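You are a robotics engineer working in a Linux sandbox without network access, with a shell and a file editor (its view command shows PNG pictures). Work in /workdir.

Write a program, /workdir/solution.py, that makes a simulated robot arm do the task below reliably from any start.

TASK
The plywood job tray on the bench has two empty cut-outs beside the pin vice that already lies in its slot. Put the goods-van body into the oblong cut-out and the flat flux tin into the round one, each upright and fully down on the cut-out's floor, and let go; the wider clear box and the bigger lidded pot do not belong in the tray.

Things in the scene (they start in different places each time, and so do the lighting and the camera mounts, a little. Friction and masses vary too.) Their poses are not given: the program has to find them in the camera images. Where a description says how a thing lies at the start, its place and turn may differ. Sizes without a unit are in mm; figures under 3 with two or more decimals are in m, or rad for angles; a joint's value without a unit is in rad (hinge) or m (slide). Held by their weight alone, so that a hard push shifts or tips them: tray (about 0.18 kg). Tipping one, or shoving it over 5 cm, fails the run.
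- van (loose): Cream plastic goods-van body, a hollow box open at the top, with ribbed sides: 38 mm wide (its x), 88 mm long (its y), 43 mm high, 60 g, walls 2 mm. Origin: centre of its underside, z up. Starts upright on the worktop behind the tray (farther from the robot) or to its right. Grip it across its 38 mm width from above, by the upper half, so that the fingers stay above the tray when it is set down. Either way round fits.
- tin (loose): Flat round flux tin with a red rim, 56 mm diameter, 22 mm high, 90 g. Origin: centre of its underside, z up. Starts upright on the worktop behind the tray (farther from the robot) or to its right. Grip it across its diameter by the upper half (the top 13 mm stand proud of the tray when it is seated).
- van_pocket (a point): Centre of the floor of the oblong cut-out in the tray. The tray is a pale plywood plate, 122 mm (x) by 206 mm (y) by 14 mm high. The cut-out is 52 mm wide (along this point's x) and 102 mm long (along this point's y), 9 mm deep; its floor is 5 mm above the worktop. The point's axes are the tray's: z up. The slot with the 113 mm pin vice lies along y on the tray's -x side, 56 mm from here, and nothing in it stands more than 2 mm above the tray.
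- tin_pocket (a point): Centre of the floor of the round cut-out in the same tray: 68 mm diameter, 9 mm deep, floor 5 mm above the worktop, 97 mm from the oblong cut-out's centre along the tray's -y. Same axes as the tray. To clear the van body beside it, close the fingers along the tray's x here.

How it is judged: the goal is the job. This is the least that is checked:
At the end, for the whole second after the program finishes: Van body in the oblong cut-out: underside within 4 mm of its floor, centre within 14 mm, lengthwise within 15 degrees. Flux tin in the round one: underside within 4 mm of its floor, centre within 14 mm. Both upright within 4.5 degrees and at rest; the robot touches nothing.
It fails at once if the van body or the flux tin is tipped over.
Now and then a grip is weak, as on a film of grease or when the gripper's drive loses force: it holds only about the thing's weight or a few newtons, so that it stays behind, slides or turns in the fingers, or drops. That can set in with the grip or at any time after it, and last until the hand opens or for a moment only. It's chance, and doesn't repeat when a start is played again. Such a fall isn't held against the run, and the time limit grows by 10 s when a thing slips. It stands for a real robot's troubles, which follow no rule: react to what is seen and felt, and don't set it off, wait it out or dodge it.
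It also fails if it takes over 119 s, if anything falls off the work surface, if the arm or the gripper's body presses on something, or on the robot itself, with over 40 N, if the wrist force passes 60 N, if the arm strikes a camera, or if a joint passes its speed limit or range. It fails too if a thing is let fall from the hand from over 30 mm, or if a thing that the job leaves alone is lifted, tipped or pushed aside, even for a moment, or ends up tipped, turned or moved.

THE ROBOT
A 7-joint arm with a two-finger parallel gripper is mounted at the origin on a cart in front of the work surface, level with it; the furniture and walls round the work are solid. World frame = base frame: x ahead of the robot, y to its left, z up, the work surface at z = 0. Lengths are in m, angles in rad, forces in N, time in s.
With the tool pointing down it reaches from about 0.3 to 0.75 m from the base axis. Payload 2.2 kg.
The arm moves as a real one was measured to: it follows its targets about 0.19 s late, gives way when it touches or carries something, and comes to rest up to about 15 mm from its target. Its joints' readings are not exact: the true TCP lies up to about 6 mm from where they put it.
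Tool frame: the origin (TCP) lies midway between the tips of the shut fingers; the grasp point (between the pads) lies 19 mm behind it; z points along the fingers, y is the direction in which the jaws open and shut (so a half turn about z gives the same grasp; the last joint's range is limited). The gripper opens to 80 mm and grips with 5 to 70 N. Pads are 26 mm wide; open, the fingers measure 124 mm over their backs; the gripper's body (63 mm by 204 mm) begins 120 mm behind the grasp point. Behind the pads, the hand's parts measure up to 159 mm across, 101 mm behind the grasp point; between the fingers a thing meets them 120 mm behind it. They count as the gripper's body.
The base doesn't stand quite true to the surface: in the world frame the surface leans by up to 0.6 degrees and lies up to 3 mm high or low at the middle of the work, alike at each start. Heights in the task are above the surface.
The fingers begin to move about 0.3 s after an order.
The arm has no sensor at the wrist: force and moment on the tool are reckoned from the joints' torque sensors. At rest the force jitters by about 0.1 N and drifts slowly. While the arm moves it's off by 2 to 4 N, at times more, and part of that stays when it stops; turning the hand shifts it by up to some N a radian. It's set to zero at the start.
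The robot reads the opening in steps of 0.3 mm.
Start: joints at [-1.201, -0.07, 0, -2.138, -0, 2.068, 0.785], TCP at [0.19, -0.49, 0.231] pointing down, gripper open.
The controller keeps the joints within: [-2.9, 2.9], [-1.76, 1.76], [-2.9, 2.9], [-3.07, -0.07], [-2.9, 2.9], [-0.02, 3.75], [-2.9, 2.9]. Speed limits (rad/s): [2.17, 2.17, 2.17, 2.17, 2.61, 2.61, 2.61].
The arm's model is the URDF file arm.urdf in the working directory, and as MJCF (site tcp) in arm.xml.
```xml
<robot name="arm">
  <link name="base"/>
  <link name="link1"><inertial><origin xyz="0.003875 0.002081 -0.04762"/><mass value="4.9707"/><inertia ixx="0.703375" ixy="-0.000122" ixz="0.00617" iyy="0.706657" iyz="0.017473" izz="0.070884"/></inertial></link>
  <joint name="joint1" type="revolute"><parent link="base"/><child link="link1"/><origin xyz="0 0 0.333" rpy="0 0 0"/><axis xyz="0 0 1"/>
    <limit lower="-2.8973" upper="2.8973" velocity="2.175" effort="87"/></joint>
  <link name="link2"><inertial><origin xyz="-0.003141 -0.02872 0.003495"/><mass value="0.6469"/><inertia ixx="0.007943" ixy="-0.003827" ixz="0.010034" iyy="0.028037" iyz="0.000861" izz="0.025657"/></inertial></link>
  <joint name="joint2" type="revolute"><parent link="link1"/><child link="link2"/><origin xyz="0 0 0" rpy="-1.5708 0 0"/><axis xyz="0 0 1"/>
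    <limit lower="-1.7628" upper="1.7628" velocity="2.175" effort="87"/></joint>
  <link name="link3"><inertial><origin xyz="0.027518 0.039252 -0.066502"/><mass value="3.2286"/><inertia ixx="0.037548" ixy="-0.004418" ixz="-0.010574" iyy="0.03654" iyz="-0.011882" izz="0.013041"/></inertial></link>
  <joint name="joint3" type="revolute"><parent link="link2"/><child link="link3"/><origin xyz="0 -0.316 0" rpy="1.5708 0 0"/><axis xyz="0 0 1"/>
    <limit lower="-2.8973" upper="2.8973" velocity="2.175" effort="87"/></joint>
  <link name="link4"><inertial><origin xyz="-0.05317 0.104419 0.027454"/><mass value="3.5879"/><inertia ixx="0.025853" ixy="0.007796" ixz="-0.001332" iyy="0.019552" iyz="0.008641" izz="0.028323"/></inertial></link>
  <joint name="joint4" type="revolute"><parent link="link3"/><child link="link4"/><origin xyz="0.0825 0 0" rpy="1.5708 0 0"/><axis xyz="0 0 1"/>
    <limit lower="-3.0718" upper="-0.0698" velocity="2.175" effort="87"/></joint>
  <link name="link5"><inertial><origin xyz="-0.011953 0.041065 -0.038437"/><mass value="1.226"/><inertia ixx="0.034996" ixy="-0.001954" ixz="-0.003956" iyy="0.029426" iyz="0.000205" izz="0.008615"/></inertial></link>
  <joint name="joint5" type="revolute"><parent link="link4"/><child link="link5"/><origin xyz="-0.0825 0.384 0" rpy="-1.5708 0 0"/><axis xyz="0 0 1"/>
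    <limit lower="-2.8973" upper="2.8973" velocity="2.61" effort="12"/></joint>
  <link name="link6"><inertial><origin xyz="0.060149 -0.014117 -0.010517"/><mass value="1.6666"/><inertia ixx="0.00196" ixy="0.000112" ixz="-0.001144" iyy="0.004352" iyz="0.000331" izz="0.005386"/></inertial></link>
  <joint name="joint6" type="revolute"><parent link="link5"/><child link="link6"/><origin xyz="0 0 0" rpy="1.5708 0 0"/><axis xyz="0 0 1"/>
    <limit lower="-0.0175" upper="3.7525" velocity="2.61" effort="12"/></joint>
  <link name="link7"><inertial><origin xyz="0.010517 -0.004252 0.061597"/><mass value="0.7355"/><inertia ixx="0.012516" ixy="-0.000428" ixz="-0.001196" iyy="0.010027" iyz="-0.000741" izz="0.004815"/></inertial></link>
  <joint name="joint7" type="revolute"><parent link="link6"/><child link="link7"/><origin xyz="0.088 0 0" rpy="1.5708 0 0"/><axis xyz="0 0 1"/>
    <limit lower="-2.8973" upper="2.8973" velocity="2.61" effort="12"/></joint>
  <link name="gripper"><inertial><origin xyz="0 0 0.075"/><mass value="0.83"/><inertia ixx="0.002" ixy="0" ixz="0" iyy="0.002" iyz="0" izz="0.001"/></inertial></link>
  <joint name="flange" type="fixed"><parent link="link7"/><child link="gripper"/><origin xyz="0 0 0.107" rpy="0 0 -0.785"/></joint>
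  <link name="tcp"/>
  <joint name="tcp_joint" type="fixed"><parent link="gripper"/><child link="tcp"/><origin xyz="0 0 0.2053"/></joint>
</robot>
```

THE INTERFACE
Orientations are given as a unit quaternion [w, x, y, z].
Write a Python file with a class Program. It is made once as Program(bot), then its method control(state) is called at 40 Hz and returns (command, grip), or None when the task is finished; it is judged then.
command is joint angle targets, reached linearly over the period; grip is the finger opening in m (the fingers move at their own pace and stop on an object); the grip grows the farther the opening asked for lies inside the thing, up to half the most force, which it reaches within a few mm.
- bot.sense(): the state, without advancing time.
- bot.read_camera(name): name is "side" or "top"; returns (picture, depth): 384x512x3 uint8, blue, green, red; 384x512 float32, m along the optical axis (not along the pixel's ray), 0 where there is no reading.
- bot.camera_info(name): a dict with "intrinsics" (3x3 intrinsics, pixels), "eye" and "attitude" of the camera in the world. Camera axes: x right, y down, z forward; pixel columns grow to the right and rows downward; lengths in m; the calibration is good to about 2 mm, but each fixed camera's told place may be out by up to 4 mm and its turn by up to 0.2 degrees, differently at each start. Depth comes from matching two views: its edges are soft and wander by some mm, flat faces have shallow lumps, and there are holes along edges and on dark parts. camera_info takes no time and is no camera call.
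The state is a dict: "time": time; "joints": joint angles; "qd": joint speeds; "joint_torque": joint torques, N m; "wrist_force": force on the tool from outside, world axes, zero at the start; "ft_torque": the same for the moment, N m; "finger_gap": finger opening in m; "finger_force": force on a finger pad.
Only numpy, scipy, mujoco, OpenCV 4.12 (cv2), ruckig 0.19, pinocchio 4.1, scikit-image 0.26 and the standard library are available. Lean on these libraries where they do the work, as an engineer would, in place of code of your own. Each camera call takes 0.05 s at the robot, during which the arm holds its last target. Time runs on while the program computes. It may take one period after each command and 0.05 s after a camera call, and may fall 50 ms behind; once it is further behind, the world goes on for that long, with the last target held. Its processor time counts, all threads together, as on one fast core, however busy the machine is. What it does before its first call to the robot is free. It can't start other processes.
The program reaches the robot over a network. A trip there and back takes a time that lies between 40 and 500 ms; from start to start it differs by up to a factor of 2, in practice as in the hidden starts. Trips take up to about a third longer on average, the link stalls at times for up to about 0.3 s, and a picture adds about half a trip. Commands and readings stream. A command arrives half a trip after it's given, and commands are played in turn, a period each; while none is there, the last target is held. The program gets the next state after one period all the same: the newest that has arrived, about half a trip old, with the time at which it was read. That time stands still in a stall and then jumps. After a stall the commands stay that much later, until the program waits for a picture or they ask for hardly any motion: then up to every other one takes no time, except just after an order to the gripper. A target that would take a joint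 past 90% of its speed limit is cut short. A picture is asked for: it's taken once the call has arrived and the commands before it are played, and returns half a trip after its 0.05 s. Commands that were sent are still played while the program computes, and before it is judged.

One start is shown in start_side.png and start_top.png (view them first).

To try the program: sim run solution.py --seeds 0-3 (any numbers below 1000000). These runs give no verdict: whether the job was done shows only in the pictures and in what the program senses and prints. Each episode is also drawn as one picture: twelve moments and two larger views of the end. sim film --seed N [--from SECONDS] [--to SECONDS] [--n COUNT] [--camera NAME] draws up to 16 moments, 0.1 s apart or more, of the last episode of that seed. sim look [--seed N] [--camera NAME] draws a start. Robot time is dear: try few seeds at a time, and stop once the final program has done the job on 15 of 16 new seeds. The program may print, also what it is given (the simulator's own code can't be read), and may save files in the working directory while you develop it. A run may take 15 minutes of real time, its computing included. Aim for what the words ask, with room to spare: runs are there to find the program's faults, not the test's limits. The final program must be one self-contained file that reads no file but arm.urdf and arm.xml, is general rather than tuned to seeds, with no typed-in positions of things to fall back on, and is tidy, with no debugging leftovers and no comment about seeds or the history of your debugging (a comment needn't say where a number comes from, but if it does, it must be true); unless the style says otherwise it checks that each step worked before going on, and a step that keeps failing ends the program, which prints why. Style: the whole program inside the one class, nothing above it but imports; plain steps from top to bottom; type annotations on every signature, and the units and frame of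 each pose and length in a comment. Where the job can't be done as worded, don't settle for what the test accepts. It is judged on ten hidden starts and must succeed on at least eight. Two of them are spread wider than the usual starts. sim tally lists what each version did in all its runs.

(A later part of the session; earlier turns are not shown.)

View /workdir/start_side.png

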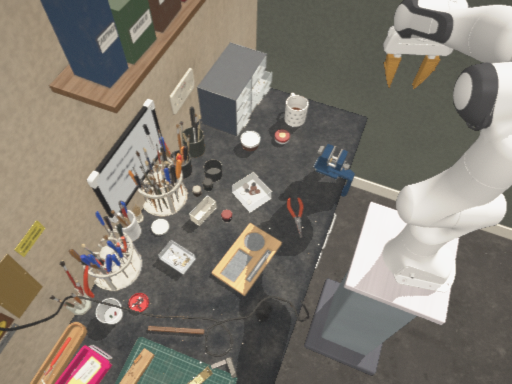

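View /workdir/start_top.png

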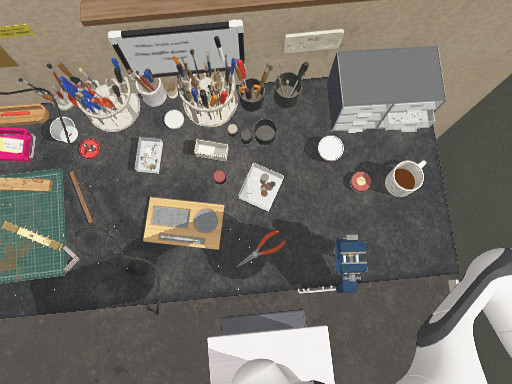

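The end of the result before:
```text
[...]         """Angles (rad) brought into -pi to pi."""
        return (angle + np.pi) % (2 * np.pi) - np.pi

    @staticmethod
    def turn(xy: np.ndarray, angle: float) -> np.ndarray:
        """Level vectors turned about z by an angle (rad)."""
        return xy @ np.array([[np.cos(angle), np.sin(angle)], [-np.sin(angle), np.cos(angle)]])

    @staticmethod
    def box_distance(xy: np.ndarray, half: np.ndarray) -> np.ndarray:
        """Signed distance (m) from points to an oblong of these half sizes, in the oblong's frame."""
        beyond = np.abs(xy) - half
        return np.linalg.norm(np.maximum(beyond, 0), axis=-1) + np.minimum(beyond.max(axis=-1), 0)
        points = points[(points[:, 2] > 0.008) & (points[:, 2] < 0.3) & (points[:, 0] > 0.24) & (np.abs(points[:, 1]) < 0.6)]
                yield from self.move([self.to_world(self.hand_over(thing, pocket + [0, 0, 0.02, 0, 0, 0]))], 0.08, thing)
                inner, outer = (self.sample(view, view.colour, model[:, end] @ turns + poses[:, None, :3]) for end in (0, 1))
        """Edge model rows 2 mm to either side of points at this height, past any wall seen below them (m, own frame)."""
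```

```bash
cd /workdir; sed -n 256,545p solution.py
```

```text
        yield from self.move([self.to_world(self.at_height(start, via[2]))], speed=0.1, held=thing)
        yield from self.move([self.to_world(via), self.to_world(self.at_height(end, via[2]))], speed=0.25, held=thing)

    def set_down(self, thing: SimpleNamespace, scene: SimpleNamespace) -> Step:
        """Centre the thing over its cut-out and lower it until it bears on the floor."""
        pocket = self.pocket_pose(thing, scene)
        for attempt in range(2):
            if thing.is_round:
                # The red lid shows well between the fingers. The van is half hidden there, so it
                # relies on the offset that placing the tin has taught.
                yield from self.move([self.to_world(self.hand_over(thing, pocket + [0, 0, 0.02, 0, 0, 0]))], 0.08, thing)
                yield from self.rest()
                self.check_held(thing)
                self.sight_held(thing)
            seat = self.to_world(self.hand_over(thing, pocket))
            yield from self.arrive(self.at_height(seat, seat[2] + 0.016), tolerance=0.0015, held=thing)
            bears = yield from self.press_down(seat[2] - 0.008)
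            self.check_held(thing)
            early = self.measured_hand()[2] - seat[2]
            if early < 0.0035:
                thing.felt_floor = bears and attempt == 0
                break
            # It has met the tray's top, or it hangs lower in the fingers than it did.
            print(f"{self.state['time']:.1f} s: the {thing.name} touched down {early * 1000:.0f} mm early.")
            thing.in_hand[2] -= early
        # Ease off the push, with the fingertips above the tray so that they can open.
        above_tray = self.to_world(self.at_height(self.hand, self.TRAY_HEIGHT + 0.0015))[2]
        yield from self.move([self.at_height(self.hand, max(self.measured_hand()[2] - 0.002, above_tray))], speed=0.05)
        yield from self.rest(learn=False)

    def withdraw(self, thing: SimpleNamespace) -> Step:
        """Let go, rise and clear the cameras' view."""
        yield from self.set_fingers(max(thing.width + 0.016, min(self.state["finger_gap"], self.OPEN)))
        raised = self.at_height(self.hand, max(self.hand[2], self.TRAVEL_HEIGHT))
        yield from self.move([raised], speed=0.2)
        yield from self.move([np.r_[self.park, np.clip(raised[3], -0.5, 0.5), 0]], speed=0.7)

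    # ---------------------------------------------------------------- planning

    def pocket_pose(self, thing: SimpleNamespace, scene: SimpleNamespace) -> np.ndarray:
        """The pose (bench frame) of the floor of the thing's cut-out."""
        return np.r_[scene.tray[:2] + self.turn(thing.pocket, scene.tray[5]), self.FLOOR_HEIGHT, 0, 0, scene.tray[5]]

    def hand_over(self, thing: SimpleNamespace, pocket: np.ndarray) -> np.ndarray:
        """The hand pose that seats the held thing in the pocket (both bench frame)."""
        yaws = self.wrap(pocket[5] + np.array([0, np.pi]))
        yaw = yaws[np.argmin(np.abs(self.wrist_angle(pocket[:2], yaws)))]
        return np.r_[pocket[:2] - self.turn(thing.in_hand[:2], yaw), pocket[2] - thing.in_hand[2], yaw, thing.lean]

    def choose_route(self, thing: SimpleNamespace, scene: SimpleNamespace,
                     start: np.ndarray, end: np.ndarray) -> np.ndarray:
        """The control pose of a level, low curve between two hand poses (all bench frame)."""
        boxes = np.vstack([self.HAND_BOXES, np.r_[thing.half + [0, abs(thing.in_hand[1])], thing.in_hand[2]]])
        across = self.turn(end[:2] - start[:2], np.pi / 2)
        routes = []
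        for bend in (0, -0.25, 0.25, -0.5, 0.5):
            via = (start + end) / 2 + np.r_[bend * across, 0, 0, 0]
            path = BPoly(np.array([start, via, end])[:, None], [0, 1])(np.linspace(0, 1, 16))
            heights = []
            for hand in path:
                others = self.obstacles_near(thing, scene, hand[:2], 0.13)
                others[:, 2] += np.minimum(0.5 * others[:, 2], 0.015)  # thin walls read low in the depth picture
                local = self.in_hand_frame(others, hand)
                below = self.box_distance(local[:, None, :2], boxes[:, :2]) < 0.008
                heights.append((hand[2] + local[:, 2:] - boxes[:, 2])[below].max(initial=start[2]))
            height = max(max(heights) + 0.015, self.TRAY_HEIGHT + 0.02 - thing.in_hand[2])
            cramped = np.linalg.norm(path[:, :2], axis=1).min() < 0.33
            routes.append((height + np.mean(heights) + 0.01 * abs(bend) + cramped, self.at_height(via, height)))
        return min(routes, key=itemgetter(0))[1]

    def obstacles_near(self, thing: SimpleNamespace, scene: SimpleNamespace,
                       centre: np.ndarray, radius: float) -> np.ndarray:
        """The points within a radius of centre that are not the thing's own (m, bench frame)."""
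        pose = scene.poses[thing.name]
        points = scene.obstacles[np.linalg.norm(scene.obstacles[:, :2] - centre, axis=1) < radius]
        # The depth picture smears a thing along the rays that pass through it or close by.
        rays, gaps = points - scene.eye, []
        for height in (0, thing.height / 2, thing.height):
            centre_line = self.point_above(pose, height)
            passing = scene.eye[:2] + rays[:, :2] * (centre_line[2] - scene.eye[2]) / rays[:, 2:]
            local = self.turn(passing - centre_line[:2], -pose[5])
            gaps.append(np.linalg.norm(local, axis=1) - self.TIN_RADIUS if thing.is_round
                        else self.box_distance(local, thing.half))
        return points[(np.min(gaps, axis=0) > 0.013) | (points[:, 2] > pose[2] + thing.height + 0.012)]

    def tray_distance(self, xy: np.ndarray, tray: np.ndarray) -> np.ndarray:
        """Signed level distance (m) from points to a tray at this pose (both bench frame)."""
        return self.box_distance(self.turn(xy - tray[:2], -tray[5]), self.TRAY_HALF)

    # ---------------------------------------------------------------- seeing

    def take_picture(self, name: str) -> SimpleNamespace:
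        """A picture with its 3x4 projection, and the eye and each pixel's point (m) in the told world frame."""
        asked = self.bot.sense()["time"]
        picture, depth = self.bot.read_camera(name)
        self.state = self.bot.sense()
        self.picture_times.append(self.state["time"] - asked)
        info = self.bot.camera_info(name)
        lens = info["intrinsics"] @ Rotation.from_quat(info["attitude"], scalar_first=True).as_matrix().T
        rows, columns = np.indices(depth.shape)
        rays = np.dstack([columns, rows, np.ones_like(rows)]) @ np.linalg.inv(lens).T
        depth = cv2.medianBlur(depth, 3)
        points = info["eye"] + rays * np.where(depth > 0, depth, np.nan)[..., None]
        return SimpleNamespace(colour=cv2.GaussianBlur(picture.astype(np.float32), (0, 0), 0.6), points=points,
                               eye=info["eye"], projection=lens @ np.c_[np.eye(3), -info["eye"]])

    def view(self, name: str, shot: SimpleNamespace) -> SimpleNamespace:
        """The same picture, with its geometry in the bench frame."""
        linear, shift = self.to_bench[name][:3, :3], self.to_bench[name][:3, 3]
        return SimpleNamespace(colour=shot.colour, points=shot.points @ linear.T + shift, eye=linear @ shot.eye + shift,
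                               projection=shot.projection @ np.linalg.inv(self.to_bench[name]))

    def align_cameras(self, shots: dict[str, SimpleNamespace]) -> None:
        """Set up the bench frame: level each camera on the worktop, then make both agree on the tray."""
        def above_plane(plane: np.ndarray, points: np.ndarray) -> np.ndarray:
            """Heights (m) of points above the plane z = a x + b y + c, in the camera's told world frame."""
            return points[:, 2] - points[:, :2] @ plane[:2] - plane[2]

        planes = []
        for name, shot in shots.items():
            points = shot.points[::3, ::3].reshape(-1, 3)
            low = points[(np.abs(points - [0.5, 0, 0]) < [0.22, 0.42, 0.018]).all(axis=1)]  # m, within reach
            planes.append(least_squares(above_plane, np.zeros(3), loss="cauchy", f_scale=0.002, args=(low,)).x)
            self.to_bench[name] = np.eye(4)
            self.to_bench[name][2, [0, 1, 3]] = -planes[-1]
        self.slope, self.offset[2] = np.mean(planes, axis=0)[:2], np.mean(planes, axis=0)[2]
        trays = {name: self.find_tray([self.view(name, shot)]) for name, shot in shots.items()}
        for name, tray in trays.items():
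            self.to_bench[name][:2, 3] = np.mean(list(trays.values()), axis=0)[:2] - tray[:2]

    def find_tray(self, views: list[SimpleNamespace]) -> np.ndarray:
        """The tray's pose, bench frame."""
        def pattern(xy: np.ndarray) -> np.ndarray:
            """1 on the wood, 0 in the cut-outs and just outside; xy in m, own frame."""
            outside = self.box_distance(xy, self.TRAY_HALF)
            wood = ((outside < 0) & (self.box_distance(xy - self.OBLONG_CENTRE, self.OBLONG_HALF) > 0)
                    & (self.box_distance(xy - self.SLOT_CENTRE, self.SLOT_HALF) > 0)
                    & (np.linalg.norm(xy - self.ROUND_CENTRE, axis=-1) > self.ROUND_RADIUS))
            return np.where(outside < 0.012, wood, np.nan)

        colour = self.plan_view(views[0], views[0].colour, self.TRAY_HEIGHT)
        wood = (colour @ self.WOOD > 0.07 * colour.sum(axis=-1) + 4) & (colour @ self.RED < 24)
        guess, _ = self.search(wood, 0.2, pattern, 0.135, np.radians(np.arange(-180, 180, 10)), 1)[0]
        pose, score = self.fit(self.tray_edges, views, guess, [0.01, 0.01, 0, 0, 0, 0.15])
        if score < 0.3:
            raise self.StepFailed("the tray is not to be seen")
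        return pose

    def find_thing(self, thing: SimpleNamespace, views: list[SimpleNamespace], scene: SimpleNamespace) -> np.ndarray:
        """The thing's pose, bench frame."""
        turn = 0 if thing.is_round else 0.25  # rad
        fits = []
        for guess, match in thing.candidates(views[0]):
            guess[2] = 0.009  # m, midway between the heights at which it may lie
            pose, score = self.fit(thing.edges, views, guess, [0.012, 0.012, 0.012, 0, 0, turn])
            fits.append((match * score, match, pose))
        _, match, pose = max(fits, key=itemgetter(0))
        pose[2] = 0.009
        pose, score = self.fit(thing.edges, views, pose, [0.014, 0.014, 0.014, 0.4, 0.4, turn / 3])
        if match * score < thing.least_match:
            raise self.StepFailed(f"the {thing.name} is not to be seen upright on the bench")

        # If it may well lie level on the worktop, in a cut-out or on the tray, that known height gives a better fit.
        if self.tray_distance(pose[:2], scene.tray) > 0:
            support, doubt = 0.0, thing.doubt * [2, 1, 1]
        else:
            in_pocket = np.linalg.norm(pose[:2] - self.pocket_pose(thing, scene)[:2]) < 0.012 and pose[2] < 0.012
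            support = self.FLOOR_HEIGHT if in_pocket else self.TRAY_HEIGHT
            doubt = thing.doubt * (1.3 if thing.felt_floor else 1)
        level = np.r_[pose[:2], support, 0, 0, pose[5]]
        level, level_score = self.fit(thing.edges, views, level, [0.009, 0.009, 0, 0, 0, turn / 3])
        is_level = (np.abs(pose - level)[2:5] < doubt).all() and level_score > 0.8 * score
        return level if is_level or thing.tries == 0 else pose

    def tin_candidates(self, view: SimpleNamespace) -> list[tuple[np.ndarray, float]]:
        """Rough poses (bench frame) of raised red rings of the tin's size."""
        def pattern(xy: np.ndarray) -> np.ndarray:
            """1 on the red rim, 0 on the label and just outside; xy in m, own frame."""
            radius = np.linalg.norm(xy, axis=-1)
            return np.where(radius < 0.038, (radius > self.LABEL_RADIUS) & (radius < self.TIN_RADIUS), np.nan)

        red = np.clip(self.plan_view(view, view.colour, self.TIN_HEIGHT) @ self.RED, -25, 35)
        heights = cv2.blur(self.plan_view(view, np.nan_to_num(view.points[..., 2]), self.TIN_HEIGHT), (7, 7))
        return self.search(red * (heights > 0.012), 9, pattern, 0.04, np.zeros(1), 3)

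    def van_candidates(self, view: SimpleNamespace) -> list[tuple[np.ndarray, float]]:
        """Rough poses (bench frame) of walls standing in an oblong of the van's size."""
        def pattern(xy: np.ndarray) -> np.ndarray:
            """1 on the walls, falling to 0 inside and outside; xy in m, own frame."""
            outside = self.box_distance(xy, self.VAN_HALF)
            return np.where(outside < 0.018, np.exp(-(outside / 0.008) ** 2), np.nan)

        heights = self.plan_view(view, np.nan_to_num(view.points[..., 2]), 0.025)
        return self.search(heights, 0.004, pattern, 0.068, np.radians(np.arange(-90, 90, 10)), 4)

    def sight_fingers(self, tray: np.ndarray) -> np.ndarray:
        """Correct the offset by where the fingers are seen; returns the line of sight (m, bench frame)."""
        view = self.view("side", self.take_picture("side"))
        hand = self.to_bench_frame(self.measured_hand())
        # Shaded plywood has the fingers' colour, so pixels that look towards the tray do not count.
        rays = view.points - view.eye
        behind = view.eye[:2] + rays[..., :2] * (self.TRAY_HEIGHT / 2 - view.eye[2]) / rays[..., 2:]
        view.colour[~(self.tray_distance(behind, tray) > 0.008) & np.isfinite(rays[..., 2])] = np.nan
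        guess = np.r_[hand[:3], 0, hand[4], hand[3]]
        pose, score = self.fit(self.finger_edges, [view], guess, [0.018, 0.018, 0, 0, 0, 0])
        if score < 0.17:
            return np.array([0.0, 0.0, 1.0])
        self.offset += guess[:3] - pose[:3]
        return view.eye - pose[:3]

    def sight_held(self, thing: SimpleNamespace) -> None:
        """Correct the offset by where the held thing is seen."""
        view = self.view("side", self.take_picture("side"))
        hand = self.to_bench_frame(self.measured_hand())
        guess = np.r_[hand[:2] + self.turn(thing.in_hand[:2], hand[3]), hand[2] + thing.in_hand[2], 0, 0, hand[3]]
        pose, score = self.fit(thing.edges, [view], guess, [0.012, 0.012, 0, 0, 0, 0])
        if score > 0.1:
            self.offset += guess[:3] - pose[:3]

    def plan_view(self, view: SimpleNamespace, image: np.ndarray, height: float) -> np.ndarray:
        """An image resampled on the grid at this height (m, bench frame)."""
        return self.sample(view, image, np.dstack([self.GRID, np.full(self.GRID.shape[:2], height)]))

    @staticmethod
    def sample(view: SimpleNamespace, image: np.ndarray, points: np.ndarray) -> np.ndarray:
        """An image's values at a 2-d array of points (m, bench frame)."""
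        pixels = cv2.perspectiveTransform(points.astype(np.float32), view.projection)
        return cv2.remap(image.astype(np.float32, copy=False), pixels, None, cv2.INTER_LINEAR)

    def search(self, plan: np.ndarray, noise: float, pattern: Callable[[np.ndarray], np.ndarray], radius: float,
               yaws: np.ndarray, count: int) -> list[tuple[np.ndarray, float]]:
        """The poses (bench frame) at which a pattern correlates best with a plan view, and how well.

        The pattern lies within the radius (m) and is nan where it does not count; noise is in the plan's unit.
        """
        steps = np.arange(-round(radius / self.CELL), round(radius / self.CELL) + 1) * self.CELL
        xy = np.stack(np.meshgrid(steps, steps, indexing="ij"), -1)
        plan = plan.astype(np.float32)
        matches = np.zeros((len(yaws), *plan.shape))
        for match, yaw in zip(matches, yaws):
            kernel = pattern(self.turn(xy, -yaw))
            window = np.isfinite(kernel) / np.isfinite(kernel).sum()
            variance = cv2.filter2D(plan ** 2, -1, window) - cv2.filter2D(plan, -1, window) ** 2
            kernel = np.nan_to_num(kernel - np.nanmean(kernel)) / np.nanstd(kernel) * window
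            match[:] = cv2.filter2D(plan, -1, kernel) / np.sqrt(np.maximum(variance, 0) + noise ** 2)
        found = []
        for _ in range(count):
            turn, row, column = np.unravel_index(matches.argmax(), matches.shape)
            found.append((np.r_[self.GRID[row, column], 0, 0, 0, yaws[turn]], matches[turn, row, column]))
            matches[:, np.linalg.norm(self.GRID - self.GRID[row, column], axis=-1) < 0.03] = -np.inf
        return found

    def fit(self, edges: Callable[[np.ndarray], np.ndarray], views: list[SimpleNamespace],
            guess: np.ndarray, span: list[float]) -> tuple[np.ndarray, float]:
        """The pose within guess +- span (bench frame) at which the edges show best, and how well, up to 1."""
        free = np.flatnonzero(span)
        attitude = Rotation.from_euler("xyz", guess[3:])
        models = [edges(attitude.inv().apply(view.eye - guess[:3])) for view in views]

        def cost(changes: np.ndarray) -> np.ndarray:
            """Minus the mean contrast across the edges, for each column of changes to the guess."""
            poses = np.tile(guess, (changes.shape[1], 1))
            poses[:, free] += changes.T
            turns = Rotation.from_euler("xyz", poses[:, 3:]).as_matrix().transpose(0, 2, 1)
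            total = np.zeros(len(poses))
            for view, model in zip(views, models):
                inner, outer = (self.sample(view, view.colour, model[:, end] @ turns + poses[:, None, :3]) for end in (0, 1))
                step, weights = inner - outer, model[:, 2]
                contrast = np.where(weights.any(axis=1), np.einsum("pnc,nc->pn", step, weights),
                                    0.5 * np.linalg.norm(step, axis=-1))
                total += np.nan_to_num(np.tanh(contrast / 50)).mean(axis=1)
            return -total / len(views)

        best = differential_evolution(cost, [(-span[i], span[i]) for i in free], popsize=14, maxiter=10 * len(free),
                                      tol=1e-3, seed=0, polish=False, vectorized=True, updating="deferred")
        pose = guess.copy()
        pose[free] += best.x
        return pose, -best.fun

    # An edge model has a row per pair of points that straddle an edge: the point on the brighter
    # side, the point on the other (m, own frame) and the colour weights. eye is in m, own frame.

    def tray_edges(self, eye: np.ndarray) -> np.ndarray:
        """The plate's outline and the rims of both cut-outs, in the own frame."""
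        # Walls are shaded, so the edge of the wood appears about halfway down those that the eye sees.
        points, normals = self.oblong(self.TRAY_HALF, 0.008)
        wall = self.TRAY_HEIGHT / 2 * (normals @ eye[:2] > 0)
        edges = [self.straddle(points, normals, self.TRAY_HEIGHT, self.WOOD, wall)]
        for centre, (points, normals) in ((self.OBLONG_CENTRE, self.oblong(self.OBLONG_HALF, 0.008)),
                                          (self.ROUND_CENTRE, self.circle(self.ROUND_RADIUS, 28))):
```

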